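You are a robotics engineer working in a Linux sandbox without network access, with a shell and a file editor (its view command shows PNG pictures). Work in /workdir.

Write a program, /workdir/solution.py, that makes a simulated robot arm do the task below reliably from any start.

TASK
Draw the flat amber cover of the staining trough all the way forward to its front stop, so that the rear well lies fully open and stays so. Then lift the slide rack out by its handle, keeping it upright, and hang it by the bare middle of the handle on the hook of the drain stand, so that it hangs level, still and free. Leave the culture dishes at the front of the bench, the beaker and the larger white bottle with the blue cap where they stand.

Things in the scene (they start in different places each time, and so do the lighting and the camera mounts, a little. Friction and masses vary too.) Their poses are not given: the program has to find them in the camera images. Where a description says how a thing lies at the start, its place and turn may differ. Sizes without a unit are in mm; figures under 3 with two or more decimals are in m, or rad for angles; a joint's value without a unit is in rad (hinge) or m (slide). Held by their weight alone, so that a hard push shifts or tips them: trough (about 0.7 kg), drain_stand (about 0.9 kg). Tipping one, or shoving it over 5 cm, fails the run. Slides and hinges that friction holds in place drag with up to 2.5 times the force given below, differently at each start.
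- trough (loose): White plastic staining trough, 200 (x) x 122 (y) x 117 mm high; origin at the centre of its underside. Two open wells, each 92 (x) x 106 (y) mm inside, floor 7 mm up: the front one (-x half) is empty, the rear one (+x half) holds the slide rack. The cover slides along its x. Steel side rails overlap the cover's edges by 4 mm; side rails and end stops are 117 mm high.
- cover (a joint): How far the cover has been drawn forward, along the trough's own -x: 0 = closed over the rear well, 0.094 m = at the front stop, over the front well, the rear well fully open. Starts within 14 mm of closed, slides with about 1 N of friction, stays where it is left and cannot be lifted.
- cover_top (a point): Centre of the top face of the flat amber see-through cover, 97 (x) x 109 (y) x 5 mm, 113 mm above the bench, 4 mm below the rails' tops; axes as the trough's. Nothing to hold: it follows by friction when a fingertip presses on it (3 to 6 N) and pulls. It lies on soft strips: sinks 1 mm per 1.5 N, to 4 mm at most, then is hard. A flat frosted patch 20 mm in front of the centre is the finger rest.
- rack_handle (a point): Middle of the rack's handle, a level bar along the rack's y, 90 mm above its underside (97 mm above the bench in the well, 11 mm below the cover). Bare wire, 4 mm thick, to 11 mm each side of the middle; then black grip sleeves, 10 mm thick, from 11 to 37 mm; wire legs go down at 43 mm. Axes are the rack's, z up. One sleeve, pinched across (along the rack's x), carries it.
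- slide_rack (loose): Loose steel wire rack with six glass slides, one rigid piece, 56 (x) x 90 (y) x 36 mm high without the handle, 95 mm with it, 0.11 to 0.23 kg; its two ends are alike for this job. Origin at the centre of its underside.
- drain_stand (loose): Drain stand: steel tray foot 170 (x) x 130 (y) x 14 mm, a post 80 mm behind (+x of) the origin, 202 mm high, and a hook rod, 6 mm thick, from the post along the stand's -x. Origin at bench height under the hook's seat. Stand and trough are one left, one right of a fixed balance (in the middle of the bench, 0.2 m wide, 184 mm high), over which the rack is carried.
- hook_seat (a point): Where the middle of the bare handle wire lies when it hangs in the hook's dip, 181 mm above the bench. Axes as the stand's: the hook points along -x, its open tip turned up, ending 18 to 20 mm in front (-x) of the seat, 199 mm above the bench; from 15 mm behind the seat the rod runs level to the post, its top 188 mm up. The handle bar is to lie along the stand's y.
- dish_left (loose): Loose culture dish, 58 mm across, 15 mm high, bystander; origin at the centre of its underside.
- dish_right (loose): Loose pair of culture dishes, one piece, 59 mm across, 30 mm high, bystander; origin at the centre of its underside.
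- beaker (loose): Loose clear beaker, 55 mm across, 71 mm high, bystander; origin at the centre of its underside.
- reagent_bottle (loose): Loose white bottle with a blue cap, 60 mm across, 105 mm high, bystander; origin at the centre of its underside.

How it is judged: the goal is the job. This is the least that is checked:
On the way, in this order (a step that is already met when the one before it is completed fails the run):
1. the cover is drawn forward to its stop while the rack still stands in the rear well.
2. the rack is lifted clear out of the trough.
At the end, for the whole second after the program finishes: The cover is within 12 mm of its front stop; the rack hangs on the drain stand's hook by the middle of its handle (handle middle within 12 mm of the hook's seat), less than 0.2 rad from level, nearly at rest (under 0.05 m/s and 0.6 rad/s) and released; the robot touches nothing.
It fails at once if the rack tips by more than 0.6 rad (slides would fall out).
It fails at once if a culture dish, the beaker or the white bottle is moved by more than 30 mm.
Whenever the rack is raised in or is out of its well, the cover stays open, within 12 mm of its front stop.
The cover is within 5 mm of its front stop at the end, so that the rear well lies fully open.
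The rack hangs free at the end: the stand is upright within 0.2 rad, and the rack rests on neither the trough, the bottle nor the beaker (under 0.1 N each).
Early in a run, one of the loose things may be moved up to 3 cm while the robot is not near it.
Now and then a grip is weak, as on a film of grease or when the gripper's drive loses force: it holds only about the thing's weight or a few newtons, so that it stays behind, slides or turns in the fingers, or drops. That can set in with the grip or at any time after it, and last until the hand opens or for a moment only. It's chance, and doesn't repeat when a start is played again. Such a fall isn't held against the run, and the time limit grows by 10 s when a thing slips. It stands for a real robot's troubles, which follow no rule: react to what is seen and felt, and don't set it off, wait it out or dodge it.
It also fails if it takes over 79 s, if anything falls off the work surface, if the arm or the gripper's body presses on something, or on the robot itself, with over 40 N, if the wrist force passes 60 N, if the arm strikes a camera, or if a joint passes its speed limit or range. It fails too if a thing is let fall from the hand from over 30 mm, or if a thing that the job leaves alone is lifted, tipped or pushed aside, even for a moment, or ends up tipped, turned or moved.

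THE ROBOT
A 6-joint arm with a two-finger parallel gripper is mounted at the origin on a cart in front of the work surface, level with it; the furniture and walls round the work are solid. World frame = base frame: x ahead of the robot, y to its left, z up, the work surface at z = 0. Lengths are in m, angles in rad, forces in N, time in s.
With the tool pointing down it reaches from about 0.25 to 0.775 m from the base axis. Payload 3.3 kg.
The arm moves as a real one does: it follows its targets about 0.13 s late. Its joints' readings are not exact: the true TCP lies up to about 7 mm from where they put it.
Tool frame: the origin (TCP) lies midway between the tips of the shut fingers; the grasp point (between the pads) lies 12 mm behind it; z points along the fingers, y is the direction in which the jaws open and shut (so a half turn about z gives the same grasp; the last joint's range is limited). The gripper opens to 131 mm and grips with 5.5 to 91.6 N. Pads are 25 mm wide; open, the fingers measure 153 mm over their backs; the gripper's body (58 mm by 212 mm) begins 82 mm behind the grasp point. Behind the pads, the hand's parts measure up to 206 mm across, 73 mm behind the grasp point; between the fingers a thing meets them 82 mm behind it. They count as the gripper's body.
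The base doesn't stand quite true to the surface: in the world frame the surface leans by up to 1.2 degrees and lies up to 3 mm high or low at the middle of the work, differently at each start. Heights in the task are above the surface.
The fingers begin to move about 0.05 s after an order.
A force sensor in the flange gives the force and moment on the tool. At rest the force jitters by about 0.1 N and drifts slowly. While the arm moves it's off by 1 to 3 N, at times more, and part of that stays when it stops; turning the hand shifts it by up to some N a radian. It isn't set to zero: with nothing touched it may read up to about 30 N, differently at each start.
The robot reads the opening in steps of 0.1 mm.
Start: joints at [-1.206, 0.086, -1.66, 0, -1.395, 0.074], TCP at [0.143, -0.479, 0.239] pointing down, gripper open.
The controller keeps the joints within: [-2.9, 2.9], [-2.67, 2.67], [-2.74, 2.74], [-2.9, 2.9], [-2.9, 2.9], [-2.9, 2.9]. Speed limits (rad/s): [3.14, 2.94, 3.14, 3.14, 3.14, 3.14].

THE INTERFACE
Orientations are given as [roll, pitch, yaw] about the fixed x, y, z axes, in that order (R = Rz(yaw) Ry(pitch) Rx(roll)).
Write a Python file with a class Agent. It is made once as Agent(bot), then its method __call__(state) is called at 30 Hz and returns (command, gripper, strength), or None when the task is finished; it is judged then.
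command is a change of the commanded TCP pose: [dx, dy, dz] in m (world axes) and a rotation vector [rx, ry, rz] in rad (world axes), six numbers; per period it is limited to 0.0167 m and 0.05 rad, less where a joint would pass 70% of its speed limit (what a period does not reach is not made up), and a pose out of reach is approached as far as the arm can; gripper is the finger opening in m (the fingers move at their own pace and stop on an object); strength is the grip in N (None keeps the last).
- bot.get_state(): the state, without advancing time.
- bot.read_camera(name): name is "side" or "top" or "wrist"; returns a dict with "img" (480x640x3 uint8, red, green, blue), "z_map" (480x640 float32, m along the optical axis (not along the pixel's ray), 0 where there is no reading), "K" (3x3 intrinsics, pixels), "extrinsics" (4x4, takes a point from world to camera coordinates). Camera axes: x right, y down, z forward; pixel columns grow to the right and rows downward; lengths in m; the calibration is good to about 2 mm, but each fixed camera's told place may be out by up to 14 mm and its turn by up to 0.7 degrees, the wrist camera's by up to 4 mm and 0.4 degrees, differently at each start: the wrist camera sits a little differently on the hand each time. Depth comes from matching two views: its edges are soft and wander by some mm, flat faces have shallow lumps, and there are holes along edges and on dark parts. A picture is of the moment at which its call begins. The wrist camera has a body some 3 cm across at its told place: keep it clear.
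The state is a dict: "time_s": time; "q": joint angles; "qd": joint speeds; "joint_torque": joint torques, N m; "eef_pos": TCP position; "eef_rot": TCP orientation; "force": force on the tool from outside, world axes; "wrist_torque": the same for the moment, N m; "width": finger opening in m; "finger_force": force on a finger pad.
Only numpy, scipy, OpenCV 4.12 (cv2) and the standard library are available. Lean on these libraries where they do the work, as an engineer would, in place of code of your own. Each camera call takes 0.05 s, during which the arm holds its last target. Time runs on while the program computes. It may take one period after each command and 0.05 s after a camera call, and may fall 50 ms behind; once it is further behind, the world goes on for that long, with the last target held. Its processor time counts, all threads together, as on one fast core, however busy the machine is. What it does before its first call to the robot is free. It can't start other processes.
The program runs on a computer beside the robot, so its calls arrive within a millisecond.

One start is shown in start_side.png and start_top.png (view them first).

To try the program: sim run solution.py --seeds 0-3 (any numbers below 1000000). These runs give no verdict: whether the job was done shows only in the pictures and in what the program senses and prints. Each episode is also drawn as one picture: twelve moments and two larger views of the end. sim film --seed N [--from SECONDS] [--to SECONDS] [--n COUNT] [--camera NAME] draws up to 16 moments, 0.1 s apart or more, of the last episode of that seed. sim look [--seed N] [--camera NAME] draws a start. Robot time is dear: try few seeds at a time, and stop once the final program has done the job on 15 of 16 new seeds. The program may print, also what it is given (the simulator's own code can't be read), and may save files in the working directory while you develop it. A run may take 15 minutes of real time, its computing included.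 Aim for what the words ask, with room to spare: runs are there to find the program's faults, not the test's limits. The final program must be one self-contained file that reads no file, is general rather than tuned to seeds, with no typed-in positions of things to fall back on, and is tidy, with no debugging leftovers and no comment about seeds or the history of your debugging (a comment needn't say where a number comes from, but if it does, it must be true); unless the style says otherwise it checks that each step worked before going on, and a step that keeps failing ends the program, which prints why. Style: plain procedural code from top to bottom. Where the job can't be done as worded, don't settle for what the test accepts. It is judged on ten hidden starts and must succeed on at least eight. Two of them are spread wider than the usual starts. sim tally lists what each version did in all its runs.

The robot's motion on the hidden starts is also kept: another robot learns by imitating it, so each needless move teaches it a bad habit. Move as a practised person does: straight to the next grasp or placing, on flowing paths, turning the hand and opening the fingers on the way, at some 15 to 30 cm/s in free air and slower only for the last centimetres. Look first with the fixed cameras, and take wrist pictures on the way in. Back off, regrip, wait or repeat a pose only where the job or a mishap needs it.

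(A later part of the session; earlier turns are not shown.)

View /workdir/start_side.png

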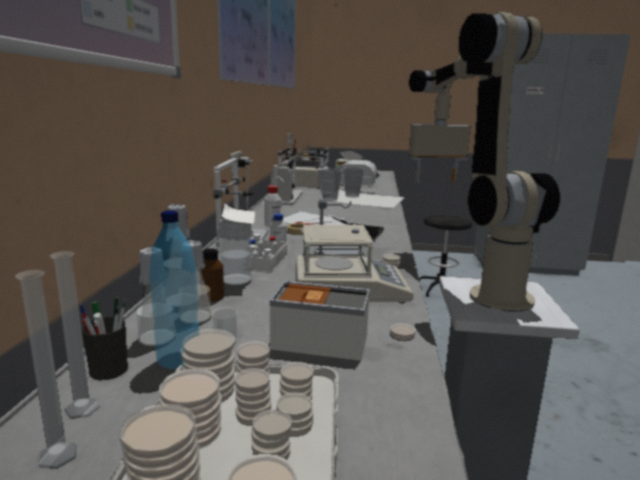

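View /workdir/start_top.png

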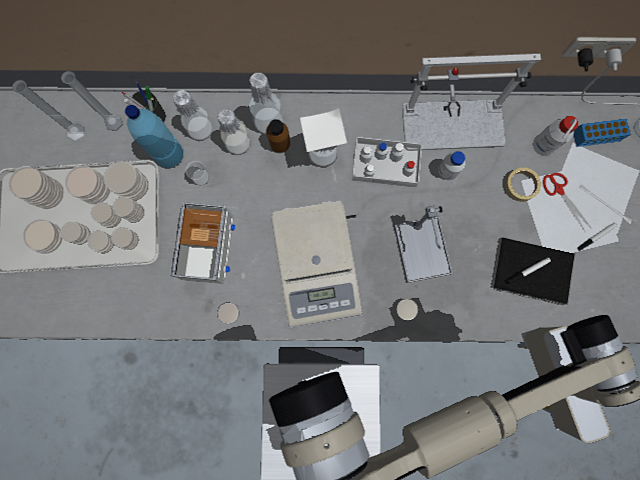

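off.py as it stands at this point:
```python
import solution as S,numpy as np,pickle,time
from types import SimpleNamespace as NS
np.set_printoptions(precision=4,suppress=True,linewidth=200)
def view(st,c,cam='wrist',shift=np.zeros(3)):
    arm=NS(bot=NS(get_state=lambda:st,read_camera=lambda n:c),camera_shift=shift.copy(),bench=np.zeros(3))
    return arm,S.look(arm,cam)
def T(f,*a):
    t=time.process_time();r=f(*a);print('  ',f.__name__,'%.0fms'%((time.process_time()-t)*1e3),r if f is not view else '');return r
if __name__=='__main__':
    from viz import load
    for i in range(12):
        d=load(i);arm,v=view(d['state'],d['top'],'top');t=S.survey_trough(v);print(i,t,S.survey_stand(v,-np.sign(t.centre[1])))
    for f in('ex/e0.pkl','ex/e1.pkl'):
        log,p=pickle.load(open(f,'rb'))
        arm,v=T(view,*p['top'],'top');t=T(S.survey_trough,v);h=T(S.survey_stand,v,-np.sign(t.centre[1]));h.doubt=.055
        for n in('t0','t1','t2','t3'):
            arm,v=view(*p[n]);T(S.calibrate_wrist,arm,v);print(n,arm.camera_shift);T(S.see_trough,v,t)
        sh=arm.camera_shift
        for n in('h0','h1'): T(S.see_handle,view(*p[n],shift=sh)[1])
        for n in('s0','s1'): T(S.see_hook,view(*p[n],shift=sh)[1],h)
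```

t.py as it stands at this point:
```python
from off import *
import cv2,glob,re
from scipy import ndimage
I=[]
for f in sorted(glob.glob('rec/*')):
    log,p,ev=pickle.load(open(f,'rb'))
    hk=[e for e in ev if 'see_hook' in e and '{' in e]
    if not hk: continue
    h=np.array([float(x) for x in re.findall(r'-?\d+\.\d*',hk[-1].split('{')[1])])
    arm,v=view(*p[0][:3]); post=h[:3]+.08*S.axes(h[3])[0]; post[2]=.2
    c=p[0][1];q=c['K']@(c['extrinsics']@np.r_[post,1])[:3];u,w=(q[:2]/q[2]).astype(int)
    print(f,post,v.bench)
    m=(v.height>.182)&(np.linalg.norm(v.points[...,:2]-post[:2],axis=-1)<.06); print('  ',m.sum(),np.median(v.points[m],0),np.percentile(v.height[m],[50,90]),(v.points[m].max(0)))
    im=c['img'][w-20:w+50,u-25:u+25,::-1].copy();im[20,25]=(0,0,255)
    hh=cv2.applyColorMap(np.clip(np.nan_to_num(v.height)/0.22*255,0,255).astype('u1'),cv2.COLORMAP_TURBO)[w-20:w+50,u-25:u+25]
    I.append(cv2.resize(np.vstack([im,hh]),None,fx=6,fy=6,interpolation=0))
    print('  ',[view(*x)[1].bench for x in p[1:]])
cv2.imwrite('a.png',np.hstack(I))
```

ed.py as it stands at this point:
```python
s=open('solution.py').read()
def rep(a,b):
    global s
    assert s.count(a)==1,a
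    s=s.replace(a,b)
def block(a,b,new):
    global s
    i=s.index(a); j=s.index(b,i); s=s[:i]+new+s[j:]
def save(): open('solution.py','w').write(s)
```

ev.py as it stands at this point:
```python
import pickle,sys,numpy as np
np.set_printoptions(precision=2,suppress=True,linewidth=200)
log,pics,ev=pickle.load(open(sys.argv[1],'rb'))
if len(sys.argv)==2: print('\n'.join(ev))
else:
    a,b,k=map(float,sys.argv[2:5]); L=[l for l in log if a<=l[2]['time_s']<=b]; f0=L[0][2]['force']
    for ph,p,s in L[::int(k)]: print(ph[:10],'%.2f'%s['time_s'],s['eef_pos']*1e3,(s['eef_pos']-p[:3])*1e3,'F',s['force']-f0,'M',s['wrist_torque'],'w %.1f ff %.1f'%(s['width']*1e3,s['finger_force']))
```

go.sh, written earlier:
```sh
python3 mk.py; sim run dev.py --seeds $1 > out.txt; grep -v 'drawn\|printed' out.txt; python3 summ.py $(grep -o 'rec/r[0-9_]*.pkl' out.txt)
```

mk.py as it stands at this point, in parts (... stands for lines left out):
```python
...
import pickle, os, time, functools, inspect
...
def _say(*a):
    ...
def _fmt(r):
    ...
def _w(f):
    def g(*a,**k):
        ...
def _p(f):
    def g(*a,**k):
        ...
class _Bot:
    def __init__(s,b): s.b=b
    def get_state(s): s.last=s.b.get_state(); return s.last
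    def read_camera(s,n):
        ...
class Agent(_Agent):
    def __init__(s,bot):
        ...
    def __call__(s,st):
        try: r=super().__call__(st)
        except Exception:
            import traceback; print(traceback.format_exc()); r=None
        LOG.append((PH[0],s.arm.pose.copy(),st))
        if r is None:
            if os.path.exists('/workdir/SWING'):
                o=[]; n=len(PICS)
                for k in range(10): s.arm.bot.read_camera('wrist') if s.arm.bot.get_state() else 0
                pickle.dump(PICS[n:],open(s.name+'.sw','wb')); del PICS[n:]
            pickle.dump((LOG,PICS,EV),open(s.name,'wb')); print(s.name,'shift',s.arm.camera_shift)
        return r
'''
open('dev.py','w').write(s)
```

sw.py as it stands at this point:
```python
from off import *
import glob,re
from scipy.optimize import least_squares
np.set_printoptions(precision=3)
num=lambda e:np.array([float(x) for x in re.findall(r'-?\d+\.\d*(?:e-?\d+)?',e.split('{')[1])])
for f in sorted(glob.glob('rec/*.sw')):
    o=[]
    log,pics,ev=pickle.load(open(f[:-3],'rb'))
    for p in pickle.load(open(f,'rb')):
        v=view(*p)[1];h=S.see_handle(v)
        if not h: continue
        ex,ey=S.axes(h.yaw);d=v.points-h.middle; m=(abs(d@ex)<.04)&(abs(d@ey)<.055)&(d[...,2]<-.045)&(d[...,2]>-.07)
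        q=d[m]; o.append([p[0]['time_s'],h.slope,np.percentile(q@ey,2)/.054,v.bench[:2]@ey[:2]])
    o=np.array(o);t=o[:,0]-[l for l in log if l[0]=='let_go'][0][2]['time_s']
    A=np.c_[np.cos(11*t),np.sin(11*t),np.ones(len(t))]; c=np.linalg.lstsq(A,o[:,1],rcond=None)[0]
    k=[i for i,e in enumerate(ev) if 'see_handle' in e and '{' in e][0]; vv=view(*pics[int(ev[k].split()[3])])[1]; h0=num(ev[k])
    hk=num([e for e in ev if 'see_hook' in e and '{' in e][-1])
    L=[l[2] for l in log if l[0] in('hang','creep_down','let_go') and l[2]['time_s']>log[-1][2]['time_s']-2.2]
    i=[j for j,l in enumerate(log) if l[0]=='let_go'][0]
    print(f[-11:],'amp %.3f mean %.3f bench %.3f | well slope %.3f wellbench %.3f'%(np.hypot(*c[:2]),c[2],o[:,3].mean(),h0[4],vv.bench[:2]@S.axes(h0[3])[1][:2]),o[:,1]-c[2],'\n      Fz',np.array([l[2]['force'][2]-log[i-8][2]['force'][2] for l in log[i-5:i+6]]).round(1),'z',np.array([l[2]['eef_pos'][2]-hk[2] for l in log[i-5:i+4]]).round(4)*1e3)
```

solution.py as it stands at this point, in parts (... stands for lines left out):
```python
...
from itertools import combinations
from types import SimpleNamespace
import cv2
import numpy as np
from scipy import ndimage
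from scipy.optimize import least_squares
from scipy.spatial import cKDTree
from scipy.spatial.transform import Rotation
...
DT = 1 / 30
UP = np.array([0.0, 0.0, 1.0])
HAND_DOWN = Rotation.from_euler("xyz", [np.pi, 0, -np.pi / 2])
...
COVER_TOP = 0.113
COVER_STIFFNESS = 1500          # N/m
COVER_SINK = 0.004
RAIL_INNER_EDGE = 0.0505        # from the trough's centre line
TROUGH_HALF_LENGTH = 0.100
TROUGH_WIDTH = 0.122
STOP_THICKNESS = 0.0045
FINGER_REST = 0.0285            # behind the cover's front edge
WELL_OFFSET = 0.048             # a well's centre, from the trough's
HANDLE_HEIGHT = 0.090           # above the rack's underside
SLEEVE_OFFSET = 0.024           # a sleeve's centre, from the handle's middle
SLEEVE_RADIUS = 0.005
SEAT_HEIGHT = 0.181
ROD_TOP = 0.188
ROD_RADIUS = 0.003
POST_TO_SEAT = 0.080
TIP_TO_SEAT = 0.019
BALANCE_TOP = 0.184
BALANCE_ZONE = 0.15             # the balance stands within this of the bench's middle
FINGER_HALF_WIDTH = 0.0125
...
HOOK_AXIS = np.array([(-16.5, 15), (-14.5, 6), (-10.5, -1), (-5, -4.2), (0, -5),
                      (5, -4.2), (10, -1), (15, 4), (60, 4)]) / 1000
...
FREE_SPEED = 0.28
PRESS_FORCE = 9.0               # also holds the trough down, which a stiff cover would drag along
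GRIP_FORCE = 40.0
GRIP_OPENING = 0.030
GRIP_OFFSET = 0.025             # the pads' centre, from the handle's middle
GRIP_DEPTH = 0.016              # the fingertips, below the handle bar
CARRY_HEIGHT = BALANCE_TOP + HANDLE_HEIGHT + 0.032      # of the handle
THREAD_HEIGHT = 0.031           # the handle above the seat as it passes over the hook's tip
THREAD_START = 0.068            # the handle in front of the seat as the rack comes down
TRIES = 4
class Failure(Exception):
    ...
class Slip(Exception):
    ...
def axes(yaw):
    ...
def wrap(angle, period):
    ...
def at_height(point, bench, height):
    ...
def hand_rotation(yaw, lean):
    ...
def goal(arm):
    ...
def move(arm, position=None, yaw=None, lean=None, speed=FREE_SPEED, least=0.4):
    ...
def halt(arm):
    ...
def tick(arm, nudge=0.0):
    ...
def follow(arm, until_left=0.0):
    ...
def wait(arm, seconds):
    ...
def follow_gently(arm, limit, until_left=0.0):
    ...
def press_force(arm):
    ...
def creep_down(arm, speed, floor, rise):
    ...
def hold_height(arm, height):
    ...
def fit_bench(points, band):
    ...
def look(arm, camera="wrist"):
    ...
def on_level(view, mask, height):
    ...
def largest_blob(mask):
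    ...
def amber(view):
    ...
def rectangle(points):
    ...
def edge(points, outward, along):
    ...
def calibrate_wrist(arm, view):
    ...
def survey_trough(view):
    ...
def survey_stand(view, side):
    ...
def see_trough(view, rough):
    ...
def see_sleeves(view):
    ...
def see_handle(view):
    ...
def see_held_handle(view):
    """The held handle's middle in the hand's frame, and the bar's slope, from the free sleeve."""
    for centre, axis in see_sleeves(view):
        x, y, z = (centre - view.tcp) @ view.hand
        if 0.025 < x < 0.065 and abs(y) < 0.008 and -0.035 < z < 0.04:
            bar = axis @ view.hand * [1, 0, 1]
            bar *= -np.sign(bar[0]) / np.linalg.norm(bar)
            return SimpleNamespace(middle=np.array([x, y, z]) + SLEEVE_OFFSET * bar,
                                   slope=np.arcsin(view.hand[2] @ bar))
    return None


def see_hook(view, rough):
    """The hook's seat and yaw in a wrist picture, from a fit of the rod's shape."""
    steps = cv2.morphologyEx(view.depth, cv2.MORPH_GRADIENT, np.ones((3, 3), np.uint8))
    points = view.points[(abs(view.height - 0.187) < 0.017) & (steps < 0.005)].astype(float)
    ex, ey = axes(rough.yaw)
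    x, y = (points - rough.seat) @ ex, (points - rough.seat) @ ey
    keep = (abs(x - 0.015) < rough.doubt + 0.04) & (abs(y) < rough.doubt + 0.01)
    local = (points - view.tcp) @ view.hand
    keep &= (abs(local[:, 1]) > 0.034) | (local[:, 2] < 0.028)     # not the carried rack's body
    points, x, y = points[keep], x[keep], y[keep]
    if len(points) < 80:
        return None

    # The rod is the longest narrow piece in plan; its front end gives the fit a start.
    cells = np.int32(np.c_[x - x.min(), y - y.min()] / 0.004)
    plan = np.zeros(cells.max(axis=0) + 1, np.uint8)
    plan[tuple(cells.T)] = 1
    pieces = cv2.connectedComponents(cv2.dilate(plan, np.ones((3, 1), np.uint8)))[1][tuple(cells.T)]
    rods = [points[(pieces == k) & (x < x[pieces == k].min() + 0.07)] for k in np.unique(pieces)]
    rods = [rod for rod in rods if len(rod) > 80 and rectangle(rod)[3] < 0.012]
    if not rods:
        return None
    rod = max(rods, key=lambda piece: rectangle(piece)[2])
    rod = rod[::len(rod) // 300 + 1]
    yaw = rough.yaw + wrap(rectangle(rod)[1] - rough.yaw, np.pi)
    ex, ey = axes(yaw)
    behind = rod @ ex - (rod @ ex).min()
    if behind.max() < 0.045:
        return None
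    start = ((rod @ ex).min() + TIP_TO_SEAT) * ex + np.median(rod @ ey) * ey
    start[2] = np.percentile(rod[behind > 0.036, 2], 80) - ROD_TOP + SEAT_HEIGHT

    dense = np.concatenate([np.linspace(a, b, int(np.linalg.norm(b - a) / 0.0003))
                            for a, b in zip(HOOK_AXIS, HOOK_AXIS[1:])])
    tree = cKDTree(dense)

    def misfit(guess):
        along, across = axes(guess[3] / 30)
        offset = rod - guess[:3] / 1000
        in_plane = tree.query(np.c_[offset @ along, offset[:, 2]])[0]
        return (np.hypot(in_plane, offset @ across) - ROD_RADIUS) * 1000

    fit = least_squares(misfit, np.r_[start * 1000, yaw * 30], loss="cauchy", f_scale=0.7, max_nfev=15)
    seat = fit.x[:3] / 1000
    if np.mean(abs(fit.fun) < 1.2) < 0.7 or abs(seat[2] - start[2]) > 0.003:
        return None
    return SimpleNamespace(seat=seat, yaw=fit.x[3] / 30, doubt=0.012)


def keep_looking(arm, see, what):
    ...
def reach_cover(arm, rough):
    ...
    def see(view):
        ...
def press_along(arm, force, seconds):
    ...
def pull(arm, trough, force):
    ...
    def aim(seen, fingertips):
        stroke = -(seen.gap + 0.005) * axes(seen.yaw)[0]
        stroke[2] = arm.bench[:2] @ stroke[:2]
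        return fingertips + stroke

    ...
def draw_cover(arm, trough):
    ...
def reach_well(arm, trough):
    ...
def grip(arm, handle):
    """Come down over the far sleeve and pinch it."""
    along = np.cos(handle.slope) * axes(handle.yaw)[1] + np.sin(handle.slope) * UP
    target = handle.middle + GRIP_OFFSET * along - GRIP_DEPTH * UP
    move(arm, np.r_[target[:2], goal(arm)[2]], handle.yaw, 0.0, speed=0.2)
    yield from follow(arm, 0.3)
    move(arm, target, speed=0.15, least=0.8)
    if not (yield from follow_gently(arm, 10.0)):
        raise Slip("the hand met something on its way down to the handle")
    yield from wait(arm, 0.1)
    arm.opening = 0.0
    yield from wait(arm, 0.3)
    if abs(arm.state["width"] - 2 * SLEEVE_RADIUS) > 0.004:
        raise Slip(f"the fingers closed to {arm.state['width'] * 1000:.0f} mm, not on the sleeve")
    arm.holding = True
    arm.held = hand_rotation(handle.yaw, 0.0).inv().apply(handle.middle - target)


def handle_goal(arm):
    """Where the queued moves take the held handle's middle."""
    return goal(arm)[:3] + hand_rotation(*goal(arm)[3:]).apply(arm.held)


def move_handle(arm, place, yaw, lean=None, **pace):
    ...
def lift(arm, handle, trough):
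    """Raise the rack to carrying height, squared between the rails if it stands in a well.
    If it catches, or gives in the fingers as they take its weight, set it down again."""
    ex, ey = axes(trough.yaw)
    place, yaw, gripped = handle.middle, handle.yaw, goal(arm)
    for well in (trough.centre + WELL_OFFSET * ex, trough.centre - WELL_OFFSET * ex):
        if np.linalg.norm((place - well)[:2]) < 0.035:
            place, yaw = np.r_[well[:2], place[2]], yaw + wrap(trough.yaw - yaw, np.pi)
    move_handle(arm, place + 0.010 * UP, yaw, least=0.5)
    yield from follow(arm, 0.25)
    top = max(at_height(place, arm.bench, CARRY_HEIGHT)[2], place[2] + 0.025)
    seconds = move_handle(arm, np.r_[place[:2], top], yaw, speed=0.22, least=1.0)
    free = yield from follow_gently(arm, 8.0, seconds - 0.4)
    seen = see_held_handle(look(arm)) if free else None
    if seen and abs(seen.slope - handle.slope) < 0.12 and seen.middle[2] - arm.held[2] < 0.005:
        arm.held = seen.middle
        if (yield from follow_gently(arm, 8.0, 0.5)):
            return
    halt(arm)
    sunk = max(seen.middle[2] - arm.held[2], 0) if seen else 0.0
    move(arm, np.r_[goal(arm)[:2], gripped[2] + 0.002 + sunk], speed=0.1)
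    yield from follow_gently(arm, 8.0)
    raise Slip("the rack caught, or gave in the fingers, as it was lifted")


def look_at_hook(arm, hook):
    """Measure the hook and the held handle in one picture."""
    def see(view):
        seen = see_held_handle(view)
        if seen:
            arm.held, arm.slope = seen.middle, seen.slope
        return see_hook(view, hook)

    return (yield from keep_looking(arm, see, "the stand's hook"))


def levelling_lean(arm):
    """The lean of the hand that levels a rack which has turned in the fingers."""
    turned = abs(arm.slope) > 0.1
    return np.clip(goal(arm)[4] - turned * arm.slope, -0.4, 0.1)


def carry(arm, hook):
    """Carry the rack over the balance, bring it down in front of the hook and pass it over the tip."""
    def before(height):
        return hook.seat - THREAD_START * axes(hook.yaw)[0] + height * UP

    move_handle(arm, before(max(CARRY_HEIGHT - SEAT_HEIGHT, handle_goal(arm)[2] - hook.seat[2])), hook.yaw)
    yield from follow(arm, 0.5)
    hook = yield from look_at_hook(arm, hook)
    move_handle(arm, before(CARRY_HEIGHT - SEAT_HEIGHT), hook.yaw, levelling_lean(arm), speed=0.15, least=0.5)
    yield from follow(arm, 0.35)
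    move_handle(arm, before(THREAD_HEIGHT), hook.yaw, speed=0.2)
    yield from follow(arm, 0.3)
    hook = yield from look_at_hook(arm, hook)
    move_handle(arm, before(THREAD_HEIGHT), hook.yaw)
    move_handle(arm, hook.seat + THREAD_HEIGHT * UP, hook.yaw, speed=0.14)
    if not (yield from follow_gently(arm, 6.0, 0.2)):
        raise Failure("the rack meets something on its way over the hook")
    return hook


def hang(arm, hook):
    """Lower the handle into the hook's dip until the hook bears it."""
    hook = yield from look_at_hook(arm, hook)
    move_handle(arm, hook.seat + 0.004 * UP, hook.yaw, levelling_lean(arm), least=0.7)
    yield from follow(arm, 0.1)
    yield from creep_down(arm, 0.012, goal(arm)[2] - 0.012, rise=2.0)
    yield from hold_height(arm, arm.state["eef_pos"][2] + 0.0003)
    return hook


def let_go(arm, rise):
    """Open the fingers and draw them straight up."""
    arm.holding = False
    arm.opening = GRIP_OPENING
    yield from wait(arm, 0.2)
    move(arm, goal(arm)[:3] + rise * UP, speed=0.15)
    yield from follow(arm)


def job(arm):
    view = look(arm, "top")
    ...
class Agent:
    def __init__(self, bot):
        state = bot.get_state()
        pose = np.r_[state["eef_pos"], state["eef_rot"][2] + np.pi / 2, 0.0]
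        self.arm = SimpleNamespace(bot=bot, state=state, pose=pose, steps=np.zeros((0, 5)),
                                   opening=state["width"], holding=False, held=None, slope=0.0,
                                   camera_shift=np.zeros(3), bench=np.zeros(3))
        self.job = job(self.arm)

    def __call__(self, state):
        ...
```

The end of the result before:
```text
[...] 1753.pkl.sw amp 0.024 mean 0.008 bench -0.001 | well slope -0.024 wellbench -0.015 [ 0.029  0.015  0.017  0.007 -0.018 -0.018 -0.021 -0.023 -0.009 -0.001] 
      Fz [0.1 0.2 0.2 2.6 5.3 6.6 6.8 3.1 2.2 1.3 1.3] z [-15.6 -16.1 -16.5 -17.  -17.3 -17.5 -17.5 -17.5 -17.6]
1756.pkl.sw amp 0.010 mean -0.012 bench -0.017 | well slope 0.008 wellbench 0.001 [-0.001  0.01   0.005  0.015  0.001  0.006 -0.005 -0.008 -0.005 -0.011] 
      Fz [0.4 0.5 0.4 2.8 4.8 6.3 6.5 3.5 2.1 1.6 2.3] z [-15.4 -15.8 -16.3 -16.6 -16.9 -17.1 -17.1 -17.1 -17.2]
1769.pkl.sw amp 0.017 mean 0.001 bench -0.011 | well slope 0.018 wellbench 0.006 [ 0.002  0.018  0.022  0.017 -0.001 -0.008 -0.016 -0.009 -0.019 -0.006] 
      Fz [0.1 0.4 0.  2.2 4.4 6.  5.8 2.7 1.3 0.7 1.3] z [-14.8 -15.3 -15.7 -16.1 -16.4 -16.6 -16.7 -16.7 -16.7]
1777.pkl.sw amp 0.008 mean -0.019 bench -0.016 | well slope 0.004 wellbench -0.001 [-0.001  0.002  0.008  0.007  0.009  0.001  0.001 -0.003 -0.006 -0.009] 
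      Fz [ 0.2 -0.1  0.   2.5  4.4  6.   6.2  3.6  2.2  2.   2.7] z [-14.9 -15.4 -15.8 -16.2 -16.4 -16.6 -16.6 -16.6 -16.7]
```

```bash
cd /workdir; cat > t.py <<'E'
from off import *
import cv2,glob,re,sys
log,p,ev=pickle.load(open(glob.glob('rec/*1722.pkl')[0],'rb'))
print('\n'.join(e for e in ev if 'hook' in e))
v=view(*p[9])[1]
def tr(fr,e,a):
    if fr.f_code.co_name=='see_hook':
        def l(fr,e,a):
            if e=='return':
                L=fr.f_locals;print(fr.f_lineno,[ (len(L['points'][L['pieces']==k]),np.round(S.rectangle(L['points'][L['pieces']==k])[2:],3)) for k in np.unique(L['pieces'])],L.get('start'),L.get('seat'),np.mean(abs(L['fit'].fun)<1.2) if 'fit' in L else 0)
                cv2.imwrite('a.png',cv2.resize(L['plan']*255,None,fx=20,fy=20,interpolation=0))
            return l
        return l
sys.settrace(tr);print(S.see_hook(v,NS(seat=np.array([.5319,-.3652,.1]),yaw=-.07,doubt=.012)))
E
python3 t.py
```

```text
13.18 see_hook pic 7 {'seat': ([ 0.5302, -0.3649,  0.1751]), 'yaw': (-0.0554), 'doubt': (0.012)}
14.07 see_hook pic 8 {'seat': ([ 0.5319, -0.3652,  0.1765]), 'yaw': (-0.0449), 'doubt': (0.012)}
14.92 see_hook pic 9 None
15.17 see_hook pic 10 {'seat': ([ 0.5314, -0.3648,  0.1776]), 'yaw': (-0.0691), 'doubt': (0.012)}
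424 [(2580, array([0.087, 0.02 ])), (123, array([0.023, 0.002]))] [ 0.5322 -0.3663  0.1769] [ 0.5315 -0.3649  0.1772] 0.9259259259259259
namespace(seat=array([ 0.5315, -0.3649,  0.1772]), yaw=np.float64(-0.06818210336307881), doubt=0.012)
```

```bash
cd /workdir; python3 - <<'E'
from ed import *
rep("np.ones((3, 1), np.uint8)","np.ones((7, 1), np.uint8)")
rep('''    """The held handle's middle in the hand's frame, and the bar's slope, from the free sleeve."""''','''    """The held handle's middle and the bar's slope, both in the hand's frame, from the free sleeve."""''')
rep('''SLEEVE_OFFSET * bar,
                                   slope=np.arcsin(view.hand[2] @ bar))''','''SLEEVE_OFFSET * bar, slope=-np.arcsin(bar[2]))''')
rep("TRIES = 4\n","SEATING_TILT = 0.025            # rad: the hook's touch tips the held rack back by about this\nSTILL_SWING = 0.035             # rad: the largest swing left on the hook\nSWING_PERIOD = 0.58             # s\nTRIES = 4\nLATEST = 72.0                   # s: no more waiting after this\n")
block("    arm.held = hand_rotation(handle.yaw","def handle_goal",'''    arm.held = hand_rotation(handle.yaw, 0.0).inv().apply(handle.middle - target)
    arm.held_slope = handle.slope


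''')
block("    seen = see_held_handle(look(arm)) if free","def let_go",'''    seen = see_held_handle(look(arm)) if free else None
    sunk = max(seen.middle[2] - arm.held[2], 0) if seen else 0.0
    gave = seen and (sunk > 0.005 or abs(seen.slope - arm.held_slope) > 0.15)
    if free and not gave and (yield from follow_gently(arm, 8.0, 0.5)):
        return
    halt(arm)
    move(arm, np.r_[goal(arm)[:2], gripped[2] + 0.002 + sunk], speed=0.1)
    yield from follow_gently(arm, 8.0)
    raise Slip("the rack caught, or gave in the fingers, as it was lifted")


def look_at_hook(arm, hook):
    """Measure the hook and the held handle in one picture."""
    def see(view):
        seen = see_held_handle(view)
        if seen:
            arm.held = seen.middle
            if abs(seen.slope - arm.held_slope) > 0.08:     # one sleeve shows only a gross turn
                arm.held_slope = seen.slope
        return see_hook(view, hook)

    return (yield from keep_looking(arm, see, "the stand's hook"))


def move_to_hook(arm, hook, ahead, above, **pace):
    """Queue a move of the handle to a place in front of and above the seat, levelling the rack."""
    ex, ey = axes(hook.yaw)
    lean = np.clip(arm.bench[:2] @ ey[:2] + SEATING_TILT - arm.held_slope, -0.4, 0.2)
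    move_handle(arm, hook.seat - ahead * ex + above * UP, hook.yaw, lean, **pace)


def carry(arm, hook):
    """Carry the rack over the balance, bring it down in front of the hook and pass it over the tip."""
    high = CARRY_HEIGHT - SEAT_HEIGHT
    move_to_hook(arm, hook, THREAD_START, max(high, handle_goal(arm)[2] - hook.seat[2]))
    yield from follow(arm, 0.3)
    hook = yield from look_at_hook(arm, hook)
    aside = hook.seat - THREAD_START * axes(hook.yaw)[0] - handle_goal(arm)
    move_to_hook(arm, hook, THREAD_START, handle_goal(arm)[2] - hook.seat[2], speed=0.15, least=0.5)
    if np.linalg.norm(aside[:2]) > 0.012:
        yield from follow(arm, 0.3)
    move_to_hook(arm, hook, THREAD_START, THREAD_HEIGHT, speed=0.2)
    yield from follow(arm, 0.3)
    hook = yield from look_at_hook(arm, hook)
    move_to_hook(arm, hook, THREAD_START, THREAD_HEIGHT)
    move_to_hook(arm, hook, 0.0, THREAD_HEIGHT, speed=0.14)
    if not (yield from follow_gently(arm, 6.0, 0.2)):
        raise Failure("the rack meets something on its way over the hook")
    return hook


def unhook(arm, hook):
    """Raise a badly hung rack off the rod and bring it above the seat."""
    move(arm, goal(arm)[:3] + (hook.seat[2] + THREAD_HEIGHT - handle_goal(arm)[2]) * UP, speed=0.1)
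    yield from follow(arm, 0.2)
    move_to_hook(arm, hook, 0.0, THREAD_HEIGHT, speed=0.1)
    yield from follow(arm, 0.1)


def hang(arm, hook):
    """Lower the handle into the hook's dip until the hook bears it."""
    hook = yield from look_at_hook(arm, hook)
    move_to_hook(arm, hook, 0.0, 0.004, least=0.7)
    yield from follow(arm, 0.1)
    yield from creep_down(arm, 0.010, goal(arm)[2] - 0.012, rise=1.6)
    yield from hold_height(arm, arm.state["eef_pos"][2] + 0.0003)
    return hook


''')
block("def job(","class Agent",'''def find_rack(arm):
    """Find the handle of the rack that has left the hand, from a second viewpoint if need be."""
    handle = see_handle(look(arm))
    if handle:
        return handle
    ex, ey = axes(goal(arm)[3])
    move(arm, goal(arm)[:3] + 0.04 * ey + 0.05 * UP, lean=0.0)
    yield from follow(arm)
    return (yield from keep_looking(arm, see_handle, "an upright rack below the hand"))


def watch_rack(arm):
    """Watch the hanging rack for half a swing: its handle's mean pose, and the swing's size."""
    times, handles = [], []
    for k in range(3):
        yield from wait(arm, SWING_PERIOD / 4 - 0.05 if k else 0)
        handles.append((yield from keep_looking(arm, see_handle, "the hanging rack")))
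        times.append(arm.bot.get_state()["time_s"])
    phase = 2 * np.pi * np.array(times) / SWING_PERIOD
    wave = np.c_[np.cos(phase), np.sin(phase), np.ones(3)]
    a, b, slope = np.linalg.lstsq(wave, [handle.slope for handle in handles], rcond=0.1)[0]
    middle = np.mean([handle.middle for handle in handles], axis=0)
    return SimpleNamespace(middle=middle, yaw=handles[1].yaw, slope=slope), np.hypot(a, b)


def on_hook(handle, hook):
    offset = handle.middle - hook.seat
    return np.linalg.norm(offset[:2]) < 0.06 and -0.01 < offset[2] < 0.025


def job(arm):
    view = look(arm, "top")
    arm.bench = view.bench
    trough = survey_trough(view)
    if not trough:
        raise Failure("cannot find the trough")
    side = -np.sign(trough.centre[1])
    hook = survey_stand(view, side)
    if not hook:
        raise Failure("cannot find the drain stand")

    trough = yield from reach_cover(arm, trough)
    trough = yield from draw_cover(arm, trough)
    hook = survey_stand(look(arm, "top"), side) or hook      # it may have been moved meanwhile
    handle = yield from reach_well(arm, trough)

    for _ in range(TRIES):
        try:
            yield from grip(arm, handle)
            if on_hook(handle, hook):
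                yield from unhook(arm, hook)
            else:
                yield from lift(arm, handle, trough)
                hook = yield from carry(arm, hook)
            hook = yield from hang(arm, hook)
        except Slip as slip:
            print(f"At {arm.state['time_s']:.1f} s {slip}.")
            halt(arm)
        yield from let_go(arm)
        handle = yield from find_rack(arm)

        while on_hook(handle, hook):
            handle, swing = yield from watch_rack(arm)
            if np.linalg.norm(handle.middle - hook.seat) > 0.008 or abs(handle.slope) > 0.13 or swing > 0.12:
                print("The rack hangs badly; taking it up again.")
                break
            if swing < STILL_SWING:
                print("The cover is open and the rack hangs still on the hook.")
                return
            if arm.state["time_s"] > LATEST:
                raise Failure("the rack keeps swinging")
    raise Failure("the rack does not stay in the fingers or on the hook")


''')
rep("def let_go(arm, rise):","def let_go(arm):")
rep("goal(arm)[:3] + rise * UP","goal(arm)[:3] + 0.05 * UP")
rep("held=None, slope=0.0,","held=None, held_slope=0.0,")
rep("seen.gap + 0.005","seen.gap + 0.004")
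save()
E
sed -i 's/for k in range(10): s.arm/for k in range(60): s.arm/' mk.py
sed -i "s/o\[:,1\]-c\[2\],'/'late amp %.3f'%(o[-12:,1].std()*1.41),'early %.3f'%(o[:12,1].std()*1.41),'/; s/o=np.array(o);t=/o=np.array(o);t=/; s/c=np.linalg.lstsq(A,o\[:,1\]/c=np.linalg.lstsq(A[:12],o[:12,1]/" sw.py
rm rec/*; bash go.sh 15-22; python3 sw.py
```

```text
seed 15: stopped at 20.83 s: the program stopped with an error, or used up its computing time (20.83 s)
  peaks (forces smoothed over 0.04 s; joint_speed as a share of its limit): {'wrist_N': 15.82, 'joint_speed': 0.32}
    Traceback (most recent call last):
      File "/workdir/dev.py", line 773, in __call__
        pickle.dump(PICS[n:],open(s.name+'.sw','wb')); del PICS[n:]
        ~~~~~~~~~~~^^^^^^^^^^^^^^^^^^^^^^^^^^^^^^^^^^
    OSError: [Errno 27] File too large
    The cover is open and the rack hangs still on the hook.
seed 16: stopped at 18.77 s: the program stopped with an error, or used up its computing time (18.77 s)
  peaks (forces smoothed over 0.04 s; joint_speed as a share of its limit): {'wrist_N': 15.85, 'joint_speed': 0.26}
    Traceback (most recent call last):
      File "/workdir/dev.py", line 773, in __call__
        pickle.dump(PICS[n:],open(s.name+'.sw','wb')); del PICS[n:]
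        ~~~~~~~~~~~^^^^^^^^^^^^^^^^^^^^^^^^^^^^^^^^^^
    OSError: [Errno 27] File too large
    The cover is open and the rack hangs still on the hook.
seed 17: stopped at 20.67 s: the program stopped with an error, or used up its computing time (20.67 s)
  peaks (forces smoothed over 0.04 s; joint_speed as a share of its limit): {'wrist_N': 15.96, 'joint_speed': 0.3}
    Traceback (most recent call last):
      File "/workdir/dev.py", line 773, in __call__
        pickle.dump(PICS[n:],open(s.name+'.sw','wb')); del PICS[n:]
        ~~~~~~~~~~~^^^^^^^^^^^^^^^^^^^^^^^^^^^^^^^^^^
    OSError: [Errno 27] File too large
    The cover is open and the rack hangs still on the hook.
seed 18: stopped at 19.50 s: the program stopped with an error, or used up its computing time (19.5 s)
  peaks (forces smoothed over 0.04 s; joint_speed as a share of its limit): {'wrist_N': 17.02, 'joint_speed': 0.29}
    Traceback (most recent call last):
      File "/workdir/dev.py", line 773, in __call__
        pickle.dump(PICS[n:],open(s.name+'.sw','wb')); del PICS[n:]
        ~~~~~~~~~~~^^^^^^^^^^^^^^^^^^^^^^^^^^^^^^^^^^
    OSError: [Errno 27] File too large
    The cover is open and the rack hangs still on the hook.
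seed 19: stopped at 19.33 s: the program stopped with an error, or used up its computing time (19.33 s)
  peaks (forces smoothed over 0.04 s; joint_speed as a share of its limit): {'wrist_N': 17.52, 'joint_speed': 0.29}
    Traceback (most recent call last):
      File "/workdir/dev.py", line 773, in __call__
        pickle.dump(PICS[n:],open(s.name+'.sw','wb')); del PICS[n:]
        ~~~~~~~~~~~^^^^^^^^^^^^^^^^^^^^^^^^^^^^^^^^^^
    OSError: [Errno 27] File too large
    The cover is open and the rack hangs still on the hook.
seed 20: stopped at 22.53 s: the program stopped with an error, or used up its computing time (22.53 s)
  peaks (forces smoothed over 0.04 s; joint_speed as a share of its limit): {'wrist_N': 15.8, 'joint_speed': 0.24}
    Traceback (most recent call last):
      File "/workdir/dev.py", line 773, in __call__
        pickle.dump(PICS[n:],open(s.name+'.sw','wb')); del PICS[n:]
        ~~~~~~~~~~~^^^^^^^^^^^^^^^^^^^^^^^^^^^^^^^^^^
    OSError: [Errno 27] File too large
    At 9.2 s the rack caught, or gave in the fingers, as it was lifted.
    The cover is open and the rack hangs still on the hook.
seed 21: stopped at 20.73 s: the program stopped with an error, or used up its computing time (20.73 s)
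  peaks (forces smoothed over 0.04 s; joint_speed as a share of its limit): {'wrist_N': 14.74, 'joint_speed': 0.34}
    Traceback (most recent call last):
      File "/workdir/dev.py", line 773, in __call__
        pickle.dump(PICS[n:],open(s.name+'.sw','wb')); del PICS[n:]
        ~~~~~~~~~~~^^^^^^^^^^^^^^^^^^^^^^^^^^^^^^^^^^
    OSError: [Errno 27] File too large
    The cover is open and the rack hangs still on the hook.
seed 22: stopped at 18.60 s: the program stopped with an error, or used up its computing time (18.6 s)
  peaks (forces smoothed over 0.04 s; joint_speed as a share of its limit): {'wrist_N': 13.95, 'joint_speed': 0.23}
    Traceback (most recent call last):
      File "/workdir/dev.py", line 773, in __call__
        pickle.dump(PICS[n:],open(s.name+'.sw','wb')); del PICS[n:]
        ~~~~~~~~~~~^^^^^^^^^^^^^^^^^^^^^^^^^^^^^^^^^^
    OSError: [Errno 27] File too large
    The cover is open and the rack hangs still on the hook.
8 run
Traceback (most recent call last):
  File "/workdir/sw.py", line 8, in <module>
    log,pics,ev=pickle.load(open(f[:-3],'rb'))
                            ~~~~^^^^^^^^^^^^^
FileNotFoundError: [Errno 2] No such file or directory: 'rec/r223956_1925.pkl'
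```

```bash
cd /workdir; rm rec/*; python3 - <<'E'
m=open('mk.py').read()
i=m.index("                o=[]; n=len(PICS)"); j=m.index("            pickle.dump((LOG")
m=m[:i]+'''                o=[]; n=len(PICS); ne=len(EV)
                for k in range(48):
                    h=see_handle(look(s.arm)); del PICS[n:]
                    o.append((h.slope,h.yaw) if h else (np.nan,np.nan))
                del EV[ne:]; o=np.array(o).reshape(4,12,2); print('swing',np.nanstd(o,1).T*1.41,'mean',np.nanmean(o[...,0]))
'''+m[j:]
m=m.replace("        LOG.append(","""        if r is not None and FAULT and s.n<FAULT[3] and s.arm.holding and (s.n or (PH[0] in FAULT[0] and eval(FAULT[1],dict(p=st['eef_pos'],np=np)))):
            s.n+=1; r=(r[0],FAULT[2],r[2]); _say('FAULT')
        LOG.append(""")
m=m.replace("open('dev.py','w').write(s)","import sys,os\nopen(os.environ.get('OUT','dev.py'),'w').write(s+'\\nFAULT=%s\\n'%os.environ.get('FAULT','None'))")
m=m.replace("pickle.dump((LOG,PICS,EV)","pickle.dump((LOG,PICS[:26],EV)")
open('mk.py','w').write(m)
E
bash go.sh 20-23 | cut -c1-330; f=$(grep -A6 'seed 20: ran' out.txt | grep -o 'rec/r[0-9_]*.pkl'|head -1); python3 ev.py $f | cut -c1-170
```

```text
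seed 20: ran (19.27 s)
  peaks (forces smoothed over 0.04 s; joint_speed as a share of its limit): {'wrist_N': 15.8, 'joint_speed': 0.24}
    The cover is open and the rack hangs still on the hook.
    swing [[0.013  0.0063 0.0035 0.0035]
     [0.0128 0.0105 0.0059 0.0046]] mean -0.008318520984830264
    /workdir/rec/r224332_2085.pkl shift [0.0002 0.0004 0.    ]
seed 21: ran (21.43 s)
  peaks (forces smoothed over 0.04 s; joint_speed as a share of its limit): {'wrist_N': 14.74, 'joint_speed': 0.34}
    The cover is open and the rack hangs still on the hook.
    swing [[0.0077 0.006  0.0085 0.0048]
     [0.0015 0.0008 0.0014 0.0009]] mean -0.00024356583289485956
    /workdir/rec/r224332_2089.pkl shift [-0.0014  0.0003  0.    ]
seed 22: ran (19.3 s)
  peaks (forces smoothed over 0.04 s; joint_speed as a share of its limit): {'wrist_N': 13.95, 'joint_speed': 0.23}
    The cover is open and the rack hangs still on the hook.
    swing [[0.0122 0.0153 0.0119 0.0159]
     [0.0017 0.002  0.0014 0.0015]] mean 0.007585365447457478
    /workdir/rec/r224332_2087.pkl shift [ 0.0017 -0.0001  0.    ]
seed 23: ran (21.07 s)
  peaks (forces smoothed over 0.04 s; joint_speed as a share of its limit): {'wrist_N': 16.89, 'joint_speed': 0.31}
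    The cover is open and the rack hangs still on the hook.
    swing [[0.0109 0.0084 0.0077 0.013 ]
     [0.0063 0.0035 0.0027 0.0017]] mean -0.005158363814922881
    /workdir/rec/r224332_2086.pkl shift [0.0009 0.     0.    ]
4 run
rec/r224332_2085.pkl T 15.5 pics 14 None []
   press [ 1.7  3.5  4.8 17.  13.3 11.9 10.9 12.3 11.3 10.9 10.6 10.1  9.4  9.   9.2]
   trough [ 408.9 -369.6] yaw 0.01 d0 [-2.7 13.5] moved [-1.3  0.3] gaps [90.9 71.7 -0.6]
   hook [396.7 258.9] yaw 0.29 d0 [ 5.9  6.  -4.7] 0.00 [array([ 0.1, -0.2, -0.8]), array([ 0.5, -0.1, -0.3])] final [-0.2  0.  -0.3] slope -0.0121
   held [ 25.9   0.1 -15.5] 0.00 [ 26.    0.  -15.4] 0.00 [ 26.1   0.1 -15.3] -0.01 [ 26.    0.  -15.5] 0.01
rec/r224332_2089.pkl T 17.7 pics 14 None []
   press [ 1.5  3.4  4.5 16.6 12.8 11.5  9.7 10.9  9.7  9.1  8.5  8.   7.6  8.1  8.9]
   trough [464.1 361.1] yaw -0.25 d0 [-16.9 -17.5] moved [0.6 1.1] gaps [89.4 69.9 -0.8]
   hook [ 452.1 -251.8] yaw -0.20 d0 [-10.1 -11.8 -16. ] -0.05 [array([-1.8, -0.2, -0.9]), array([ 0.2,  0.6, -0.7])] final [-0.6  0.7  0. ] slope -0.0003
   held [ 24.7   0.2 -16.3] -0.01 [ 24.5   0.2 -15.9] -0.02 [ 24.6   0.2 -16.1] -0.01 [ 24.5   0.1 -16.1] -0.01
rec/r224332_2087.pkl T 15.6 pics 14 None []
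   press [ 1.3  3.2  4.5 15.4 11.5 10.3  8.8 10.3  9.1  8.6  8.2  7.8  7.9  8. ]
   trough [ 453.5 -258.9] yaw 0.09 d0 [-0.3  2.5] moved [-1.2  2. ] gaps [84.1 64.8 -0.9]
   hook [466.5 267.1] yaw 0.22 d0 [  1.9  -4.1 -11.4] 0.12 [array([-1.6, -4.3,  0.5]), array([ 0.7, -0.5, -0.9])] final [-0.1 -0.8 -0.4] slope 0.0076
   held [ 26.   -0.  -16.5] 0.01 [ 26.1   0.  -16.7] 0.02 [ 26.   -0.1 -16.1] 0.02 [ 26.1   0.  -16.6] 0.01
rec/r224332_2086.pkl T 17.3 pics 14 None []
   press [ 1.3  3.4  4.7 18.4 14.6 12.2 10.1 11.5 10.2  9.5  8.6  7.7  7.9  7.4]
   trough [516.3 271.7] yaw -0.24 d0 [-8.7  2.3] moved [-1.7  0.8] gaps [81.1 60.4 -0.4]
   hook [ 512.6 -332.4] yaw -0.17 d0 [1.6 5.1 0.8] 0.09 [array([-0.9,  1.6, -0.8]), array([ 0.2,  0.1, -0.9])] final [-0.6  0.3 -0.5] slope -0.0006
   held [ 24.9   0.3 -15.7] -0.01 [ 24.9   0.3 -16. ] -0.00 [ 24.8   0.3 -15.8] -0.01 [ 24.8   0.2 -15.9] -0.01
0.00 survey_trough pic 0 {'centre': ([ 0.4089, -0.3696,  0.    ]), 'yaw': (0.0496)}
0.00 survey_stand pic 0 {'seat': ([0.3927, 0.277 , 0.1818]), 'yaw': (0.2386), 'doubt': (0.055)}
0.00 > reach_cover
1.65 see_trough pic 1 {'centre': ([ 0.4062, -0.3561,  0.    ]), 'yaw': (0.0124), 'rest': ([ 0.4301, -0.3558,  0.1155]), 'gap': (0.0909)}
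1.65 > draw_cover
2.40 > creep_down
3.10 > pull
3.80 see_trough pic 2 {'centre': ([ 0.4058, -0.3565,  0.    ]), 'yaw': (0.0156), 'rest': ([ 0.4105, -0.3564,  0.1113]), 'gap': (0.0717)}
5.12 see_trough pic 3 {'centre': ([ 0.4049, -0.3558,  0.    ]), 'yaw': (0.0166), 'rest': ([ 0.3373, -0.3569,  0.1107]), 'gap': (-0.0006)}
5.12 survey_stand pic 4 {'seat': ([0.3908, 0.2529, 0.1809]), 'yaw': (0.2841), 'doubt': (0.055)}
5.12 > reach_well
6.18 see_handle pic 5 {'middle': ([ 0.4513, -0.3543,  0.0988]), 'yaw': (-0.0116), 'slope': (0.0061)}
6.18 > grip
7.57 > lift
8.27 see_held_handle pic 6 {'middle': ([ 0.0259,  0.0001, -0.0155]), 'slope': (0.0018)}
8.85 > carry
11.28 see_held_handle pic 7 {'middle': ([ 0.026 ,  0.    , -0.0154]), 'slope': (0.0031)}
11.28 see_hook pic 7 {'seat': ([0.3968, 0.2587, 0.1754]), 'yaw': (0.242), 'doubt': (0.012)}
12.07 see_held_handle pic 8 {'middle': ([ 0.0261,  0.0001, -0.0153]), 'slope': (-0.0057)}
12.07 see_hook pic 8 {'seat': ([0.3972, 0.2588, 0.1759]), 'yaw': (0.2976), 'doubt': (0.012)}
12.92 > hang
12.92 see_held_handle pic 9 {'middle': ([ 0.026 ,  0.    , -0.0155]), 'slope': (0.0067)}
12.92 see_hook pic 9 {'seat': ([0.3967, 0.2589, 0.1762]), 'yaw': (0.2858), 'doubt': (0.012)}
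13.57 > creep_down
14.27 > let_go
15.17 > find_rack
15.17 see_handle pic 10 {'middle': ([0.3964, 0.259 , 0.1757]), 'yaw': (0.2817), 'slope': (-0.0122)}
15.17 > watch_rack
15.17 see_handle pic 11 {'middle': ([0.3964, 0.259 , 0.1757]), 'yaw': (0.2821), 'slope': (-0.0048)}
15.37 see_handle pic 12 {'middle': ([0.3963, 0.2589, 0.1759]), 'yaw': (0.2964), 'slope': (0.0122)}
15.52 see_handle pic 13 {'middle': ([0.3965, 0.2589, 0.1759]), 'yaw': (0.3053), 'slope': (-0.0121)}
```

```bash
cd /workdir; rm SWING rec/*
t(){ FAULT="$2" OUT=f$1.py python3 mk.py; sim run f$1.py --seeds $1-$1 > o$1.txt; }
t 30 "(('carry',),'abs(p[1])<0.15',0.0101,3)" &
t 31 "(('lift',),'p[2]>0.14',0.014,6)" &
t 32 "(('carry',),'abs(p[1]-0.02)<0.04',0.014,6)" &
t 33 "(('hang',),'True',0.014,6)" &
wait
for i in 30 31 32 33; do cat o$i.txt; python3 ev.py $(grep -o 'rec/r[0-9_]*.pkl' o$i.txt) | sed -n '/FAULT/,$p' | cut -c1-150; done
```

```text
seed 30: ran (21.25 s)
  peaks (forces smoothed over 0.04 s; joint_speed as a share of its limit): {'wrist_N': 14.33, 'joint_speed': 0.3}
  printed:
    The cover is open and the rack hangs still on the hook.
    /workdir/rec/r224457_2198.pkl shift [0.0021 0.0005 0.    ]
seed 30 drawn, picture: /workdir/pics/film_48_30.png
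1 run
11.32 FAULT
11.35 FAULT
11.38 FAULT
12.72 see_held_handle pic 7 {'middle': ([ 0.0256,  0.0001, -0.009 ]), 'slope': (0.0361)}
12.72 see_hook pic 7 {'seat': ([ 0.4937, -0.3144,  0.1787]), 'yaw': (-0.2318), 'doubt': (0.012)}
13.30 see_held_handle pic 8 {'middle': ([ 0.0258,  0.    , -0.0095]), 'slope': (0.0478)}
13.30 see_hook pic 8 {'seat': ([ 0.4948, -0.3152,  0.178 ]), 'yaw': (-0.2417), 'doubt': (0.012)}
14.15 > hang
14.15 see_held_handle pic 9 {'middle': ([ 0.0258,  0.0001, -0.0091]), 'slope': (0.0431)}
14.15 see_hook pic 9 {'seat': ([ 0.4952, -0.3151,  0.1785]), 'yaw': (-0.2506), 'doubt': (0.012)}
14.80 > creep_down
15.53 > let_go
16.40 > find_rack
16.40 see_handle pic 10 {'middle': ([ 0.4954, -0.3147,  0.178 ]), 'yaw': (-0.2602), 'slope': (-0.0714)}
16.40 > watch_rack
16.40 see_handle pic 11 {'middle': ([ 0.4952, -0.3148,  0.1782]), 'yaw': (-0.2575), 'slope': (-0.0625)}
16.60 see_handle pic 12 {'middle': ([ 0.4951, -0.315 ,  0.1781]), 'yaw': (-0.2498), 'slope': (0.0217)}
16.75 see_handle pic 13 {'middle': ([ 0.495 , -0.3151,  0.1783]), 'yaw': (-0.2421), 'slope': (0.0409)}
16.75 > watch_rack
16.75 see_handle pic 14 {'middle': ([ 0.4951, -0.3149,  0.178 ]), 'yaw': (-0.2407), 'slope': (0.0082)}
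16.95 see_handle pic 15 {'middle': ([ 0.4953, -0.3146,  0.1778]), 'yaw': (-0.2423), 'slope': (-0.0638)}
17.10 see_handle pic 16 {'middle': ([ 0.4951, -0.3149,  0.178 ]), 'yaw': (-0.2433), 'slope': (-0.0168)}
17.10 > watch_rack
17.10 see_handle pic 17 {'middle': ([ 0.4951, -0.3149,  0.1782]), 'yaw': (-0.2478), 'slope': (0.0009)}
17.30 see_handle pic 18 {'middle': ([ 0.4951, -0.315 ,  0.1782]), 'yaw': (-0.2512), 'slope': (0.0325)}
17.45 see_handle pic 19 {'middle': ([ 0.4953, -0.3148,  0.1775]), 'yaw': (-0.2576), 'slope': (-0.0261)}
17.45 > watch_rack
17.45 see_handle pic 20 {'middle': ([ 0.4951, -0.315 ,  0.1787]), 'yaw': (-0.2543), 'slope': (-0.0503)}
17.65 see_handle pic 21 {'middle': ([ 0.4952, -0.3148,  0.1778]), 'yaw': (-0.2513), 'slope': (-0.0325)}
17.80 see_handle pic 22 {'middle': ([ 0.4951, -0.3149,  0.1778]), 'yaw': (-0.2414), 'slope': (0.0414)}
17.80 > watch_rack
17.80 see_handle pic 23 {'middle': ([ 0.4951, -0.315 ,  0.178 ]), 'yaw': (-0.2403), 'slope': (0.0404)}
18.00 see_handle pic 24 {'middle': ([ 0.4952, -0.3149,  0.1782]), 'yaw': (-0.2466), 'slope': (-0.034)}
18.15 see_handle pic 25 {'middle': ([ 0.4952, -0.3148,  0.1781]), 'yaw': (-0.2486), 'slope': (-0.0447)}
18.15 > watch_rack
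18.15 see_handle pic 26 {'middle': ([ 0.4951, -0.3149,  0.1781]), 'yaw': (-0.2507), 'slope': (-0.0357)}
18.35 see_handle pic 27 {'middle': ([ 0.4951, -0.315 ,  0.1781]), 'yaw': (-0.251), 'slope': (0.0323)}
18.50 see_handle pic 28 {'middle': ([ 0.4952, -0.3149,  0.178 ]), 'yaw': (-0.2542), 'slope': (0.002)}
18.50 > watch_rack
18.50 see_handle pic 29 {'middle': ([ 0.4952, -0.315 ,  0.1782]), 'yaw': (-0.2527), 'slope': (-0.0182)}
18.70 see_handle pic 30 {'middle': ([ 0.4952, -0.3148,  0.178 ]), 'yaw': (-0.2479), 'slope': (-0.042)}
18.85 see_handle pic 31 {'middle': ([ 0.4951, -0.3149,  0.1781]), 'yaw': (-0.2407), 'slope': (0.012)}
18.85 > watch_rack
18.85 see_handle pic 32 {'middle': ([ 0.495 , -0.3149,  0.1781]), 'yaw': (-0.2427), 'slope': (0.0179)}
19.05 see_handle pic 33 {'middle': ([ 0.4951, -0.315 ,  0.1782]), 'yaw': (-0.2448), 'slope': (0.0033)}
19.20 see_handle pic 34 {'middle': ([ 0.4953, -0.3149,  0.1779]), 'yaw': (-0.2536), 'slope': (-0.0486)}
19.20 > watch_rack
19.20 see_handle pic 35 {'middle': ([ 0.4952, -0.3148,  0.1779]), 'yaw': (-0.2523), 'slope': (-0.0483)}
19.40 see_handle pic 36 {'middle': ([ 0.4952, -0.3149,  0.1779]), 'yaw': (-0.2523), 'slope': (-0.0012)}
19.55 see_handle pic 37 {'middle': ([ 0.4951, -0.3149,  0.1779]), 'yaw': (-0.2511), 'slope': (0.026)}
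19.55 > watch_rack
19.55 see_handle pic 38 {'middle': ([ 0.4951, -0.3149,  0.178 ]), 'yaw': (-0.2513), 'slope': (0.0059)}
19.75 see_handle pic 39 {'middle': ([ 0.4951, -0.3149,  0.1781]), 'yaw': (-0.2467), 'slope': (-0.028)}
19.90 see_handle pic 40 {'middle': ([ 0.4952, -0.3149,  0.1781]), 'yaw': (-0.2436), 'slope': (-0.0117)}
seed 31: ran (22.8 s)
  peaks (forces smoothed over 0.04 s; joint_speed as a share of its limit): {'wrist_N': 17.91, 'joint_speed': 0.24}
  printed:
    At 9.2 s the rack left the fingers.
    The cover is open and the rack hangs still on the hook.
    /workdir/rec/r224457_2196.pkl shift [-0.0016 -0.0023  0.    ]
seed 31 drawn, picture: /workdir/pics/film_47_31.png
1 run
8.85 FAULT
8.88 FAULT
8.92 FAULT
8.95 FAULT
8.98 FAULT
9.02 FAULT
9.15 > carry
9.18 > let_go
10.05 > find_rack
10.05 see_handle pic 7 {'middle': ([ 0.5468, -0.3168,  0.0906]), 'yaw': (0.0245), 'slope': (0.0127)}
10.05 > grip
12.67 > lift
13.37 see_held_handle pic 8 {'middle': ([ 0.026 ,  0.0005, -0.0166]), 'slope': (0.0298)}
13.95 > carry
16.52 see_held_handle pic 9 {'middle': ([ 0.0261,  0.0002, -0.0164]), 'slope': (0.022)}
16.52 see_hook pic 9 None
16.77 see_held_handle pic 10 {'middle': ([ 0.026 ,  0.0003, -0.017 ]), 'slope': (0.0383)}
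16.77 see_hook pic 10 None
17.02 see_held_handle pic 11 {'middle': ([ 0.026 ,  0.0003, -0.0165]), 'slope': (0.0224)}
17.02 see_hook pic 11 {'seat': ([0.4978, 0.2989, 0.18  ]), 'yaw': (-0.2072), 'doubt': (0.012)}
18.00 see_held_handle pic 12 {'middle': ([ 0.026 ,  0.0003, -0.0167]), 'slope': (0.021)}
18.00 see_hook pic 12 {'seat': ([0.4984, 0.2974, 0.1794]), 'yaw': (-0.2018), 'doubt': (0.012)}
18.85 > hang
18.85 see_held_handle pic 13 {'middle': ([ 0.026 ,  0.0003, -0.0163]), 'slope': (0.0099)}
18.85 see_hook pic 13 {'seat': ([0.4986, 0.2981, 0.1806]), 'yaw': (-0.2192), 'doubt': (0.012)}
19.50 > creep_down
20.23 > let_go
21.10 > find_rack
21.10 see_handle pic 14 {'middle': ([0.4979, 0.2982, 0.1801]), 'yaw': (-0.1925), 'slope': (-0.0216)}
21.10 > watch_rack
21.10 see_handle pic 15 {'middle': ([0.4979, 0.2982, 0.1802]), 'yaw': (-0.195), 'slope': (-0.0063)}
21.30 see_handle pic 16 {'middle': ([0.4981, 0.2981, 0.1802]), 'yaw': (-0.2114), 'slope': (0.0162)}
21.45 see_handle pic 17 {'middle': ([0.498, 0.298, 0.18 ]), 'yaw': (-0.2265), 'slope': (0.0215)}
seed 32: ran (21.97 s)
  peaks (forces smoothed over 0.04 s; joint_speed as a share of its limit): {'wrist_N': 18.06, 'joint_speed': 0.25}
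  printed:
    At 11.1 s the rack left the fingers.
    The cover is open and the rack hangs still on the hook.
    /workdir/rec/r224457_2202.pkl shift [0.0001 0.001  0.    ]
seed 32 drawn, picture: /workdir/pics/film_50_32.png
1 run
10.72 FAULT
10.75 FAULT
10.78 FAULT
10.82 FAULT
10.85 FAULT
10.88 FAULT
11.05 > let_go
11.92 > find_rack
11.92 see_handle pic 7 {'middle': ([0.4757, 0.0325, 0.2613]), 'yaw': (-0.0464), 'slope': (-0.0104)}
11.92 > grip
14.07 > lift
14.73 see_held_handle pic 8 {'middle': ([ 0.0232,  0.0002, -0.0156]), 'slope': (0.0008)}
14.88 > carry
16.05 see_held_handle pic 9 {'middle': ([ 0.0231,  0.0001, -0.0157]), 'slope': (0.0023)}
16.05 see_hook pic 9 {'seat': ([0.4919, 0.2616, 0.181 ]), 'yaw': (0.1053), 'doubt': (0.012)}
17.13 see_held_handle pic 10 {'middle': ([ 0.0232,  0.0001, -0.0156]), 'slope': (0.0015)}
17.13 see_hook pic 10 {'seat': ([0.4931, 0.2657, 0.1798]), 'yaw': (0.111), 'doubt': (0.012)}
17.98 > hang
17.98 see_held_handle pic 11 {'middle': ([ 0.023 ,  0.    , -0.0151]), 'slope': (-0.011)}
17.98 see_hook pic 11 {'seat': ([0.4925, 0.2661, 0.1803]), 'yaw': (0.0908), 'doubt': (0.012)}
18.63 > creep_down
19.40 > let_go
20.27 > find_rack
20.27 see_handle pic 12 {'middle': ([0.4923, 0.2659, 0.1795]), 'yaw': (0.0976), 'slope': (-0.0203)}
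20.27 > watch_rack
20.27 see_handle pic 13 {'middle': ([0.4922, 0.2657, 0.1798]), 'yaw': (0.0973), 'slope': (-0.0049)}
20.47 see_handle pic 14 {'middle': ([0.4922, 0.2656, 0.1795]), 'yaw': (0.089), 'slope': (0.0211)}
20.62 see_handle pic 15 {'middle': ([0.4922, 0.2655, 0.1798]), 'yaw': (0.0785), 'slope': (0.0262)}
seed 33: ran (16.5 s)
  peaks (forces smoothed over 0.04 s; joint_speed as a share of its limit): {'wrist_N': 16.17, 'joint_speed': 0.27}
  printed:
    At 13.9 s the rack left the fingers.
    The cover is open and the rack hangs still on the hook.
    /workdir/rec/r224457_2206.pkl shift [-0.0036  0.0005  0.    ]
seed 33 drawn, picture: /workdir/pics/film_49_33.png
1 run
13.55 FAULT
13.63 FAULT
13.67 FAULT
13.70 FAULT
13.73 FAULT
13.77 FAULT
13.93 > let_go
14.80 > find_rack
14.80 see_handle pic 10 {'middle': ([0.5183, 0.3723, 0.1734]), 'yaw': (0.0389), 'slope': (0.0534)}
14.80 > watch_rack
14.80 see_handle pic 11 {'middle': ([0.5182, 0.3721, 0.1735]), 'yaw': (0.0359), 'slope': (0.051)}
15.00 see_handle pic 12 {'middle': ([0.5184, 0.372 , 0.1737]), 'yaw': (0.0466), 'slope': (0.0262)}
15.15 see_handle pic 13 {'middle': ([0.5183, 0.3723, 0.1735]), 'yaw': (0.046), 'slope': (0.0242)}
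```

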